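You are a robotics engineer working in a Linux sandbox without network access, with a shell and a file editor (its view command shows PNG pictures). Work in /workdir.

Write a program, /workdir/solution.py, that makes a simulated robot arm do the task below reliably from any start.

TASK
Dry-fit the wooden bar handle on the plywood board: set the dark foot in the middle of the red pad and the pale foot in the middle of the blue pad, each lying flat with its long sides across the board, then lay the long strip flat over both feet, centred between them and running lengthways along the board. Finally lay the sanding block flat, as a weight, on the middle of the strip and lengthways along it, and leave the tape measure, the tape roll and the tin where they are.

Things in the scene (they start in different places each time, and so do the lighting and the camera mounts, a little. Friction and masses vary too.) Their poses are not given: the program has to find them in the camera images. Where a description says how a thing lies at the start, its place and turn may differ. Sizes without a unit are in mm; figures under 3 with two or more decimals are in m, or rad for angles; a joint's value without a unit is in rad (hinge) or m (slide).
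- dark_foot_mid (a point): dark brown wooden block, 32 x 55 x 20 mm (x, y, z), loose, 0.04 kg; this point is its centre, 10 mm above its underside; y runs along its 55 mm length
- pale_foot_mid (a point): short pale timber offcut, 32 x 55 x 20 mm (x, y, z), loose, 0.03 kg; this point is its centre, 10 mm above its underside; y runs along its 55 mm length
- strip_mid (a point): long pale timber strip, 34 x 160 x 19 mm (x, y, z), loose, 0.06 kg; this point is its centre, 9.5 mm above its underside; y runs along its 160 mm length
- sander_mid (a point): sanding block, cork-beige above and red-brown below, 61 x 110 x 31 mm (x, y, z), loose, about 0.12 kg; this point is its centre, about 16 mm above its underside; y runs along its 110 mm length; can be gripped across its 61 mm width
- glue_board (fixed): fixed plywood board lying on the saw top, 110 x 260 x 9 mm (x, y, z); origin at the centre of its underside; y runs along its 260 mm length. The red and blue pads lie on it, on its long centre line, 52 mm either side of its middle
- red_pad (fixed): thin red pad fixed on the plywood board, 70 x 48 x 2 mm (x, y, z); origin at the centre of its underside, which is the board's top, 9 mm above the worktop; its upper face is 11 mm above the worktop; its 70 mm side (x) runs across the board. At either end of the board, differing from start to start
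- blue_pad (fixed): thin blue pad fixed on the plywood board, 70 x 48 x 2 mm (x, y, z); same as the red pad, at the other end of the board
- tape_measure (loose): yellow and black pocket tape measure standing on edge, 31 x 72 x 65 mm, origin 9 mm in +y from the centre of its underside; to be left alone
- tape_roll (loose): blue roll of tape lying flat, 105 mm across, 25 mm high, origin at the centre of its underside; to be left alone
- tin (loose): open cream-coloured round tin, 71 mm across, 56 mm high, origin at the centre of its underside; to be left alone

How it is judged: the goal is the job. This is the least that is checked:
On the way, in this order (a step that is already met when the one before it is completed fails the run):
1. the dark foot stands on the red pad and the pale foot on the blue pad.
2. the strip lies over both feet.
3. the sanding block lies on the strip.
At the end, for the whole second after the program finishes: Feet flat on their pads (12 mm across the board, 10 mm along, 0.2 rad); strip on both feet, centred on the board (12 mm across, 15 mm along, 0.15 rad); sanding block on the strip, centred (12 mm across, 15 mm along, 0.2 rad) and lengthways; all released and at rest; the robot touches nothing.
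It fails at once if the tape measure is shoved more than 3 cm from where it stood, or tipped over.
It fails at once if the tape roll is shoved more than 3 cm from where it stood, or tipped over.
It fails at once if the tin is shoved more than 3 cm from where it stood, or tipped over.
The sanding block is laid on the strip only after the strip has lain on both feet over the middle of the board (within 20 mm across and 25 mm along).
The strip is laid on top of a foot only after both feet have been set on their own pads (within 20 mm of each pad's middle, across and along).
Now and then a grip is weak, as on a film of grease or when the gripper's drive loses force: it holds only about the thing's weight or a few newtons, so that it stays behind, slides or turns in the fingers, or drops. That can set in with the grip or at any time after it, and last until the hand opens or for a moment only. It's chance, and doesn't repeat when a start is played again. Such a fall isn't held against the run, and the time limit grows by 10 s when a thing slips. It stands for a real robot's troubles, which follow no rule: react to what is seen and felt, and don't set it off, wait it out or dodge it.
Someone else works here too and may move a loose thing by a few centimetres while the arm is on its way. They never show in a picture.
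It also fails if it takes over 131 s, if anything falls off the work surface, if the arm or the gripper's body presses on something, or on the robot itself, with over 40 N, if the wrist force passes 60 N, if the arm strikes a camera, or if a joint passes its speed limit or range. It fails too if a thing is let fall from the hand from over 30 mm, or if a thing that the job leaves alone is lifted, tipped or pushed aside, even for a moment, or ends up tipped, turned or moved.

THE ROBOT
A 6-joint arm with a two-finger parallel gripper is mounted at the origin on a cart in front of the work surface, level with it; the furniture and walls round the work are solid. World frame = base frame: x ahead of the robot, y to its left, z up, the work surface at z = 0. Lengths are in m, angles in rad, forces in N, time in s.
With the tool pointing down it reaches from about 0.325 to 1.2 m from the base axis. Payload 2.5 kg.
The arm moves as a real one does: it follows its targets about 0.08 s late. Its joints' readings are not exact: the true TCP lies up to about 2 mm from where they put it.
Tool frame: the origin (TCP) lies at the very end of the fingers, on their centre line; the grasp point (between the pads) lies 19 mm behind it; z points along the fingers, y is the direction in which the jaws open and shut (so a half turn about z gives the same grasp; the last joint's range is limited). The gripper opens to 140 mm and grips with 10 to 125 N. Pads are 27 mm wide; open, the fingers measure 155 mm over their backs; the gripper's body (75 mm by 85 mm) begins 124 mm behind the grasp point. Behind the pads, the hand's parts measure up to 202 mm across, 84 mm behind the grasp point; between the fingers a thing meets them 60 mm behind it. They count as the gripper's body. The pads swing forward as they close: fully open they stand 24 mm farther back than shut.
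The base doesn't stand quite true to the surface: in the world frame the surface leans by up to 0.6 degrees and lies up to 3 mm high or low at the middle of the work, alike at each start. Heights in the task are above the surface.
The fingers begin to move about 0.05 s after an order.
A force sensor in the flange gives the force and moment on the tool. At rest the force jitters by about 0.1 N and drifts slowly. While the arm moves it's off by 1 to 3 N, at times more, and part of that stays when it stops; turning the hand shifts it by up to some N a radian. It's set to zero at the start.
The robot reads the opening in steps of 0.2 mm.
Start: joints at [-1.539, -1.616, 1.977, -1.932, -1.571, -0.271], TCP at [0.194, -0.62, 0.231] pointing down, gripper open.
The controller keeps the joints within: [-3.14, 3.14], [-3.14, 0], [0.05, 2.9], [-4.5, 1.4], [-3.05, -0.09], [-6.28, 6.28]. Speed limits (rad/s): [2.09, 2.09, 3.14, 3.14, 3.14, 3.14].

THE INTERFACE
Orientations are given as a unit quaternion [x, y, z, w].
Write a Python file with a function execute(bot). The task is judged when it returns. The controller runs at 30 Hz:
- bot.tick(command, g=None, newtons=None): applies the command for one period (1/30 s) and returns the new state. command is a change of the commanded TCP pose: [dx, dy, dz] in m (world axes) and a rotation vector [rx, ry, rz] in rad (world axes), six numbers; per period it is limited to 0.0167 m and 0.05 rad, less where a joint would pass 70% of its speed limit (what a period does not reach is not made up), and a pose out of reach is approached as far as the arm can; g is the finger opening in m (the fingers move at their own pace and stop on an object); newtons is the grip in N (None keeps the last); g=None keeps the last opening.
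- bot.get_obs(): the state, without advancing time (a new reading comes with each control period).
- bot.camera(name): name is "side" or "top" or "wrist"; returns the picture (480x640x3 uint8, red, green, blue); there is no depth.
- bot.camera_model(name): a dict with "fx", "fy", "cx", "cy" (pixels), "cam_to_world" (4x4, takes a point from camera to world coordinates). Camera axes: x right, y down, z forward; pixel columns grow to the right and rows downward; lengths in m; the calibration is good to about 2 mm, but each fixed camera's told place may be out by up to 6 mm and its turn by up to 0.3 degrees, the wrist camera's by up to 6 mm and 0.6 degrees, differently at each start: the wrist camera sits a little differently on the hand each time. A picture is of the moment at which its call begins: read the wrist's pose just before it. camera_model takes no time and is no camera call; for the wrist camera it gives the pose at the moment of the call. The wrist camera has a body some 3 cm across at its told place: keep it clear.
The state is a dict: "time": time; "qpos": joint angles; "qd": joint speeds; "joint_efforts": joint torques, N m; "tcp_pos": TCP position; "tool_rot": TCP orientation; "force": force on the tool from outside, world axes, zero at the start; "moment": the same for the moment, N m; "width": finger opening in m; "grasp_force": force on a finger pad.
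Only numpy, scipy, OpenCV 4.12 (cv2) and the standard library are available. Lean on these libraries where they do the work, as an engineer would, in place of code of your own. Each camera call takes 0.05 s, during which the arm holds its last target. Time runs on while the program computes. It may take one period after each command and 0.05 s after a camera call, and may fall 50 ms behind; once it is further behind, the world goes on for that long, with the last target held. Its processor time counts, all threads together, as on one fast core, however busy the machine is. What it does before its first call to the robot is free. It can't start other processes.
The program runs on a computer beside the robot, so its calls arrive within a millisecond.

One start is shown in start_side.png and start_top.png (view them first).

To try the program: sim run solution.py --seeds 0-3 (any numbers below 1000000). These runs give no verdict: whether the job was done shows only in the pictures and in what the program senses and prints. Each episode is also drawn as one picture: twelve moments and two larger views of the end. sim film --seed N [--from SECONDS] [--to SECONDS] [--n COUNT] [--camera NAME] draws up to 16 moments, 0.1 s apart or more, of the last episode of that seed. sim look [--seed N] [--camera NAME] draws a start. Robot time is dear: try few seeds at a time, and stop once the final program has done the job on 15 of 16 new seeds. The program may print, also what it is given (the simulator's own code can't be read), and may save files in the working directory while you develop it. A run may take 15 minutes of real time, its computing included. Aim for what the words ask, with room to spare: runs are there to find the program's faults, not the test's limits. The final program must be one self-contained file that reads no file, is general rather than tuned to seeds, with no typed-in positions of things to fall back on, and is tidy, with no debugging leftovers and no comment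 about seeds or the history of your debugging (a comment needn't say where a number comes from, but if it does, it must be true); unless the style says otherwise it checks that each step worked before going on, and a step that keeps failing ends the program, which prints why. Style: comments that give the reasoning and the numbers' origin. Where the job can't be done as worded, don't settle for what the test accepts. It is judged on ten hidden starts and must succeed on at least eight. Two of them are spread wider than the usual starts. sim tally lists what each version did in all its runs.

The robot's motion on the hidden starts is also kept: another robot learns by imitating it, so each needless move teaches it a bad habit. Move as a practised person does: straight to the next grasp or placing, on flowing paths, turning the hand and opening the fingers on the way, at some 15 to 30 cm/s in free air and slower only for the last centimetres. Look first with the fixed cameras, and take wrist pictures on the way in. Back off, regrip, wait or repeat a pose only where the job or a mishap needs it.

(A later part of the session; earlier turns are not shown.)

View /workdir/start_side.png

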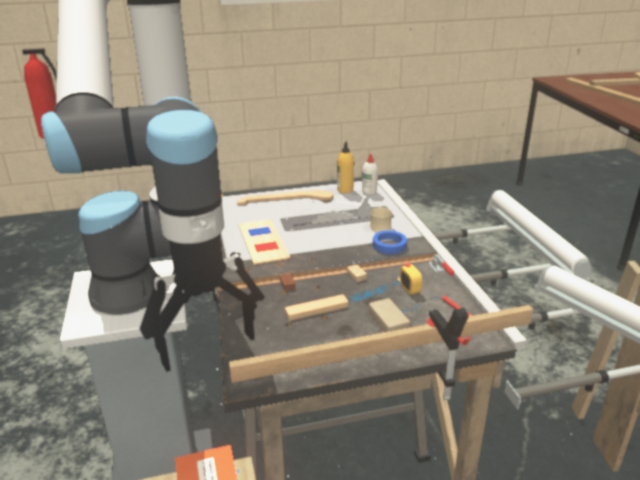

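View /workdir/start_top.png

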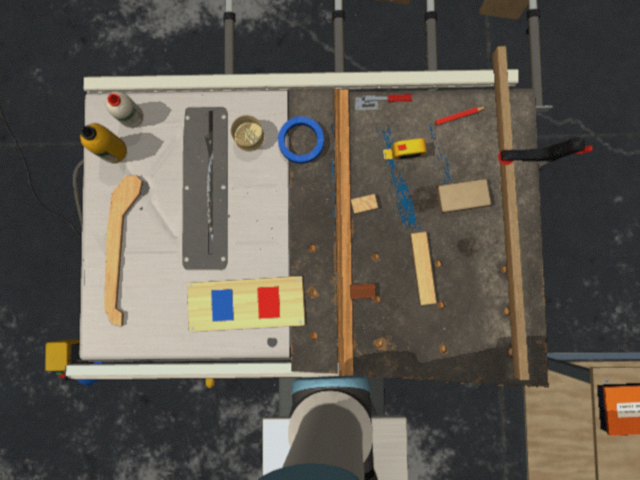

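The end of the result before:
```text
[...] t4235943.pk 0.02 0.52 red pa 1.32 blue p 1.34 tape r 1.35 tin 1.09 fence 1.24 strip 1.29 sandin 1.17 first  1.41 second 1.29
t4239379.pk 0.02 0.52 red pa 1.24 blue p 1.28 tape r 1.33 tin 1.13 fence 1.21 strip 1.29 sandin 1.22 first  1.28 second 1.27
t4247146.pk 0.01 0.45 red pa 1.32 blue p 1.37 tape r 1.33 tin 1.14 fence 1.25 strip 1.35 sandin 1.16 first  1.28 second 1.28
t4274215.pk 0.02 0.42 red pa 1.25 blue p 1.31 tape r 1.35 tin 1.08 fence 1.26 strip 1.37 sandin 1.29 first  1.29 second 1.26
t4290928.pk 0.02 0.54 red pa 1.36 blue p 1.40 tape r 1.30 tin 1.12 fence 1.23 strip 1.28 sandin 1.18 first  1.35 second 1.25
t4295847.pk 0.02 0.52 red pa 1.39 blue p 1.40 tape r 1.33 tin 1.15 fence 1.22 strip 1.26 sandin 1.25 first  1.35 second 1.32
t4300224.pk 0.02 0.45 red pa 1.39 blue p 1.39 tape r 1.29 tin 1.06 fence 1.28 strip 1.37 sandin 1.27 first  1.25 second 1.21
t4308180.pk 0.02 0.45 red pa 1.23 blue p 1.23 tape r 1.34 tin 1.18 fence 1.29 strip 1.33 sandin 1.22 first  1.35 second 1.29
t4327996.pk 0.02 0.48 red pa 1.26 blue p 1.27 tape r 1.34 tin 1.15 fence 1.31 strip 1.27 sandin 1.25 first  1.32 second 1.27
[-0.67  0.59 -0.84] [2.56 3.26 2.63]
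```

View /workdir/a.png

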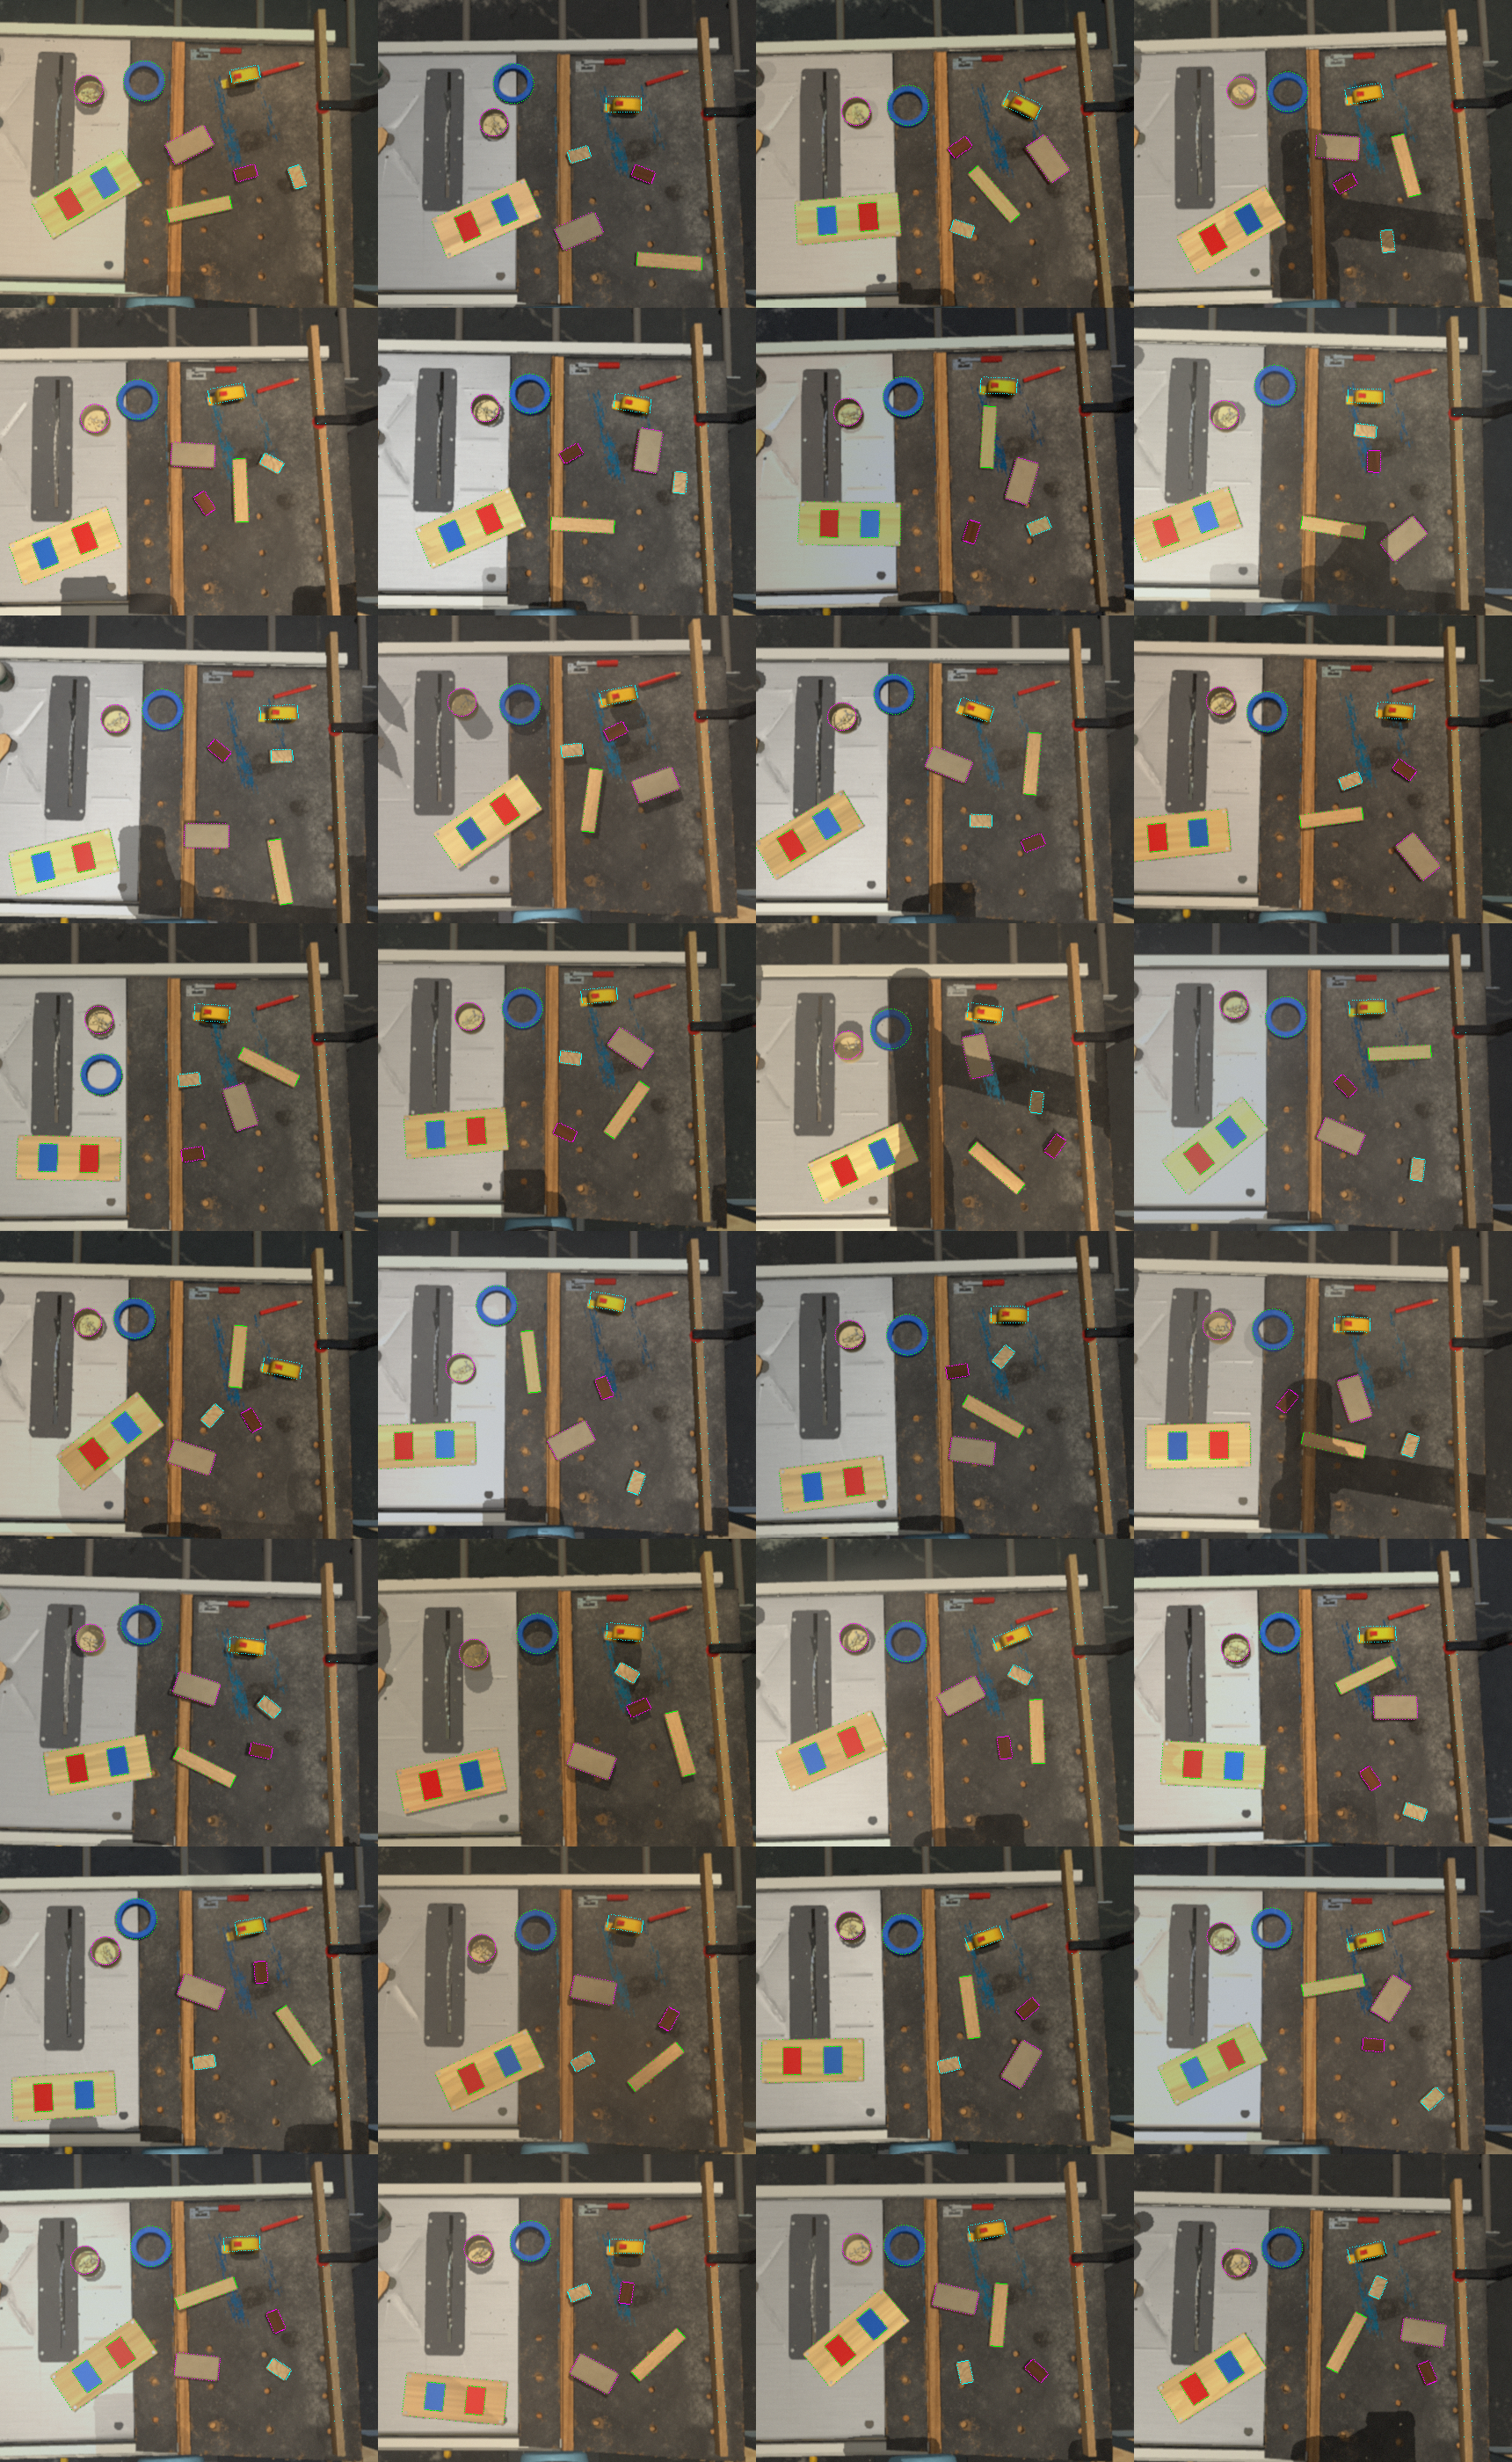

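```bash
cd /workdir; cat > kin.py <<'E'
import pickle,glob,numpy as np,solution as S
from scipy.spatial.transform import Rotation as Ro
np.set_printoptions(precision=1,suppress=True,linewidth=200)
class K:
    def __init__(s,d):
        s.d=d;s.o=dict(d['obs']);s.c=np.r_[s.o['tcp_pos'],-1.268];s.p=s.c.copy();s.j=None;s.min={};s.q=0;s.step=0;s.r=9
    def get_obs(s):return s.o
    def camera(s,n):return s.d[n]
    def camera_model(s,n):return s.d[n+'_m']
    def tick(s,c,g,n):
        s.c=s.c+[*c[:3],c[5]];s.p=s.p+(s.c-s.p)*.34;j=s.j;w=s.o['width'];w+=np.clip(g-w,-.0083,.0083);f=0
        s.step=max(s.step,np.linalg.norm(c[:3])/.0167,abs(c[5])/.05);s.r=min(s.r,np.hypot(*s.p[:2]))
        if g==0 and w<=s.span:w=s.span;f=12
        q=np.arctan2(s.p[1],s.p[0])-np.arcsin(.174/np.hypot(*s.p[:2]))-s.p[3];s.q=max(s.q,abs(q))
        s.o=dict(s.o,time=s.o['time']+1/30,tcp_pos=s.p[:3],width=w,grasp_force=f,qpos=[0]*5+[q])
        A=S.axes(s.p[3]);z=s.p[2]-S.surface(s.p)
        B=[('tip',S.grid([-.0135,0,.0135],[-w/2-.0075,-w/2,w/2,w/2+.0075])@A+s.p[:2],z),('knuckle',S.grid([-.018,0,.018],np.outer([1,-1],w/2+np.array([0,.015,.031])).ravel())@A+s.p[:2],z+.06)]
        if j.arm.load:
            l=j.arm.load
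            if s.off is None: s.off=(A@(l.pose[:2]-s.p[:2]),l.pose[2]-s.p[3],z-l.base)
            B.append(('load',S.replace(l,pose=np.r_[s.p[:2]+s.off[0]@A,s.p[3]+s.off[1]]).footprint(),z-s.off[2]))
        else:s.off=None
        for t in j.others(s.cur):
            for nm,P,zz in B:
                if (t is j.board or t in j.parts and j.is_placed(t)) and np.hypot(*(j.seat(s.cur).pose[:2]-s.p[:2]))<.006: continue
                d=np.hypot(max(t.distance(P).min(),0),max(zz-t.top,0))
                if d<s.min.get(nm,(9,))[0]:s.min[nm]=(d,t.name,s.cur.name)
        return s.o
S.Job.spot=lambda s,v,p,n=0:s.note(p,p.pose) or True
S.Job.spot_board=lambda s,v:s.note(s.board,s.board.pose)
S.Job.spot_neighbours=lambda *a:None;S.Job.wrist_view=lambda s:None
op=S.Job.plan_grasp;odd=set()
def pg(s,p):
    g=op(s,p);s.bot.span=g.width;s.bot.cur=p
    if g.turn or g.opening<g.width+.025 or np.linalg.norm(g.pose[:2]-p.pose[:2])>1e-4 or g.pose[2]>.0061:odd.add('%s t%.0f m%.0f s%.0f z%.0f'%(p.name,g.turn,(g.opening-g.width)*500,1e3*np.linalg.norm(g.pose[:2]-p.pose[:2]),g.pose[2]*1e3))
    return g
S.Job.plan_grasp=pg;X=[]
for f in sorted(glob.glob('data/[st]*.pk')):
    d=pickle.load(open(f,'rb'));b=K(d);odd.clear();j=S.Job(b);b.j=j
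    X.append((j.mount-np.linalg.inv(S.tool_frame(d['obs']))@d['wrist_m']['cam_to_world'])[:3,3]*1e3)
    j.run()
    print(f[5:10],'%.0fs q6 %.1f step %.2f r %.2f'%(b.o['time'],b.q,b.step,b.r),*['%s %.0f(%s/%s)'%(k,v[0]*1e3,v[1][:6],v[2][:4]) for k,v in sorted(b.min.items())],odd or '')
X=np.array(X);print(X[np.argsort(-np.abs(X).max(1))[:8]])
E
OMP_NUM_THREADS=1 python3 kin.py
```

```text
s0.pk 24s q6 2.7 step 0.65 r 0.43 knuckle 5(tape m/dark) load 7(tape m/dark) tip 15(tape m/dark) 
s1.pk 23s q6 2.0 step 0.79 r 0.44 knuckle 4(tape m/sand) load 32(strip/dark) tip 16(dark f/pale) 
s10.p 27s q6 3.8 step 0.80 r 0.44 knuckle 25(fence/sand) load 36(fence/sand) tip 16(dark f/pale) 
s11.p 26s q6 3.9 step 0.77 r 0.41 knuckle 3(tape m/stri) load 6(tape m/stri) tip 16(dark f/pale) 
s12.p 23s q6 2.5 step 0.76 r 0.45 knuckle 37(tape m/dark) load 34(strip/pale) tip 16(dark f/pale) 
s13.p 25s q6 4.7 step 0.80 r 0.40 knuckle 40(fence/sand) load 36(dark f/stri) tip 16(dark f/pale) 
s14.p 23s q6 2.7 step 0.79 r 0.45 knuckle 33(fence/pale) load 36(dark f/stri) tip 16(dark f/pale) 
s15.p 23s q6 4.6 step 0.79 r 0.44 knuckle 44(tape m/sand) load 36(dark f/stri) tip 16(dark f/pale) 
s16.p 24s q6 1.5 step 0.72 r 0.43 knuckle 44(sandin/pale) load 30(strip/dark) tip 16(dark f/pale) 
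s17.p 24s q6 3.5 step 0.65 r 0.47 knuckle 32(fence/pale) load 29(strip/dark) tip 11(strip/dark) 
s18.p 26s q6 3.6 step 0.65 r 0.41 knuckle 49(tape m/sand) load 36(dark f/stri) tip 16(dark f/pale) 
s19.p 24s q6 4.9 step 0.79 r 0.42 knuckle 36(sandin/stri) load 36(dark f/stri) tip 16(dark f/pale) 
s2.pk 22s q6 4.2 step 0.80 r 0.44 knuckle 50(sandin/pale) load 34(tape m/stri) tip 16(dark f/pale) 
s20.p 26s q6 2.6 step 0.73 r 0.40 knuckle 19(tape m/pale) load 17(tape m/pale) tip 16(dark f/pale) 
s21.p 26s q6 4.9 step 0.65 r 0.44 knuckle 18(tape m/stri) load 36(dark f/stri) tip 16(dark f/pale) 
s22.p 23s q6 2.0 step 0.65 r 0.39 knuckle 28(tape m/pale) load 32(sandin/stri) tip 16(dark f/pale) 
s23.p 23s q6 4.8 step 0.65 r 0.43 knuckle 59(strip/pale) load 37(board/dark) tip 16(dark f/pale) 
s3.pk 22s q6 2.1 step 0.79 r 0.44 knuckle 44(sandin/dark) load 37(board/dark) tip 16(dark f/pale) 
s4.pk 25s q6 2.3 step 0.79 r 0.40 knuckle 19(tape m/sand) load 36(dark f/stri) tip 16(dark f/pale) 
s5.pk 23s q6 3.6 step 0.79 r 0.42 knuckle 8(tape m/sand) load 28(tape m/stri) tip 16(dark f/pale) 
s6.pk 23s q6 1.7 step 0.71 r 0.43 knuckle 37(sandin/pale) load 36(dark f/stri) tip 16(dark f/pale) 
s7.pk 21s q6 2.7 step 0.79 r 0.42 knuckle 57(tape m/sand) load 27(tape m/sand) tip 16(dark f/pale) 
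s8.pk 24s q6 3.7 step 0.79 r 0.41 knuckle 64(fence/sand) load 36(dark f/stri) tip 16(dark f/pale) 
s9.pk 22s q6 4.2 step 0.79 r 0.42 knuckle 26(fence/sand) load 32(fence/dark) tip 16(dark f/pale) 
t3914 23s q6 2.7 step 0.80 r 0.46 knuckle 25(fence/pale) load 36(dark f/stri) tip 16(dark f/pale) 
t3944 22s q6 2.8 step 0.79 r 0.41 knuckle 70(dark f/pale) load 29(fence/stri) tip 16(dark f/pale) 
t3949 23s q6 1.8 step 0.79 r 0.44 knuckle 40(fence/sand) load 36(dark f/stri) tip 16(dark f/pale) 
t3953 23s q6 4.4 step 0.79 r 0.39 knuckle 29(tape m/sand) load 31(sandin/dark) tip 16(dark f/pale) 
t3983 25s q6 4.5 step 0.65 r 0.47 knuckle 50(strip/dark) load 31(strip/pale) tip 16(dark f/pale) 
t3991 25s q6 3.6 step 0.78 r 0.44 knuckle 24(fence/pale) load 30(tape m/sand) tip 12(fence/pale) 
t3997 24s q6 1.7 step 0.69 r 0.43 knuckle 36(sandin/pale) load 21(tape m/stri) tip 16(dark f/pale) 
t4011 25s q6 3.2 step 0.65 r 0.41 knuckle 2(tape m/pale) load 32(pale f/dark) tip 16(dark f/pale) 
t4013 26s q6 4.7 step 0.65 r 0.36 knuckle 23(tape m/pale) load 37(board/dark) tip 16(dark f/pale) 
t4028 22s q6 4.1 step 0.78 r 0.47 knuckle 2(tape m/dark) load 36(strip/pale) tip 16(dark f/pale) 
t4074 25s q6 4.7 step 0.64 r 0.43 knuckle 51(tape m/sand) load 36(dark f/stri) tip 16(dark f/pale) 
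t4098 26s q6 4.9 step 0.79 r 0.40 knuckle 34(fence/sand) load 35(fence/sand) tip 16(dark f/pale) 
t4111 25s q6 1.7 step 0.80 r 0.42 knuckle 41(sandin/stri) load 36(dark f/stri) tip 16(dark f/pale) 
t4141 24s q6 4.8 step 0.79 r 0.44 knuckle 70(dark f/pale) load 26(sandin/stri) tip 16(dark f/pale) 
t4146 23s q6 3.8 step 0.66 r 0.41 knuckle 27(fence/dark) load 23(tape m/sand) tip 16(dark f/pale) 
t4159 24s q6 2.7 step 0.66 r 0.39 knuckle 38(tape m/stri) load 36(dark f/stri) tip 16(dark f/pale) 
t4165 21s q6 4.5 step 0.79 r 0.44 knuckle 2(tape m/stri) load 36(dark f/stri) tip 16(dark f/pale) 
t4170 24s q6 3.4 step 0.79 r 0.38 knuckle 58(sandin/dark) load 32(tin/stri) tip 16(dark f/pale) 
t4177 25s q6 2.0 step 0.79 r 0.42 knuckle 25(tape m/pale) load 35(sandin/stri) tip 16(dark f/pale) 
t4192 24s q6 2.0 step 0.65 r 0.46 knuckle 37(sandin/stri) load 36(dark f/stri) tip 16(dark f/pale) 
t4199 22s q6 3.1 step 0.80 r 0.44 knuckle 45(tape m/sand) load 36(dark f/stri) tip 16(dark f/pale) 
t4208 25s q6 1.8 step 0.65 r 0.44 knuckle 10(tape m/pale) load 36(dark f/stri) tip 16(dark f/pale) 
t4224 24s q6 1.6 step 0.64 r 0.50 knuckle 21(tape m/pale) load 36(dark f/stri) tip 16(dark f/pale) 
t4235 25s q6 4.9 step 0.65 r 0.37 knuckle 12(tape m/stri) load 26(tape m/stri) tip 16(dark f/pale) 
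t4239 26s q6 1.6 step 0.80 r 0.42 knuckle 34(fence/stri) load 30(fence/stri) tip 16(dark f/pale) 
t4247 22s q6 1.3 step 0.80 r 0.42 knuckle 50(fence/dark) load 30(strip/dark) tip 16(dark f/pale) 
t4274 24s q6 3.5 step 0.78 r 0.43 knuckle 55(sandin/dark) load 37(board/dark) tip 16(dark f/pale) 
t4290 25s q6 2.9 step 0.65 r 0.39 knuckle 26(fence/pale) load 28(fence/pale) tip 16(dark f/pale) 
t4295 22s q6 2.6 step 0.68 r 0.45 knuckle 57(tape m/stri) load 36(dark f/stri) tip 16(dark f/pale) 
t4300 24s q6 1.9 step 0.65 r 0.41 knuckle 54(pale f/dark) load 29(sandin/stri) tip 16(dark f/pale) 
t4308 21s q6 4.5 step 0.66 r 0.46 knuckle 36(sandin/stri) load 36(dark f/stri) tip 16(dark f/pale) 
t4327 25s q6 4.3 step 0.67 r 0.45 knuckle 19(tape m/pale) load 31(fence/sand) tip 16(dark f/pale) 
[[ 0.5  7.3 -2.1]
 [-3.7  6.6  0.2]
 [-1.9  6.4 -3.4]
 [-1.1  6.2  2.8]
 [-5.6 -1.6 -4.2]
 [ 1.6  5.6  0.2]
 [-0.2  0.  -5.5]
 [-0.7 -1.1 -5.5]]
```

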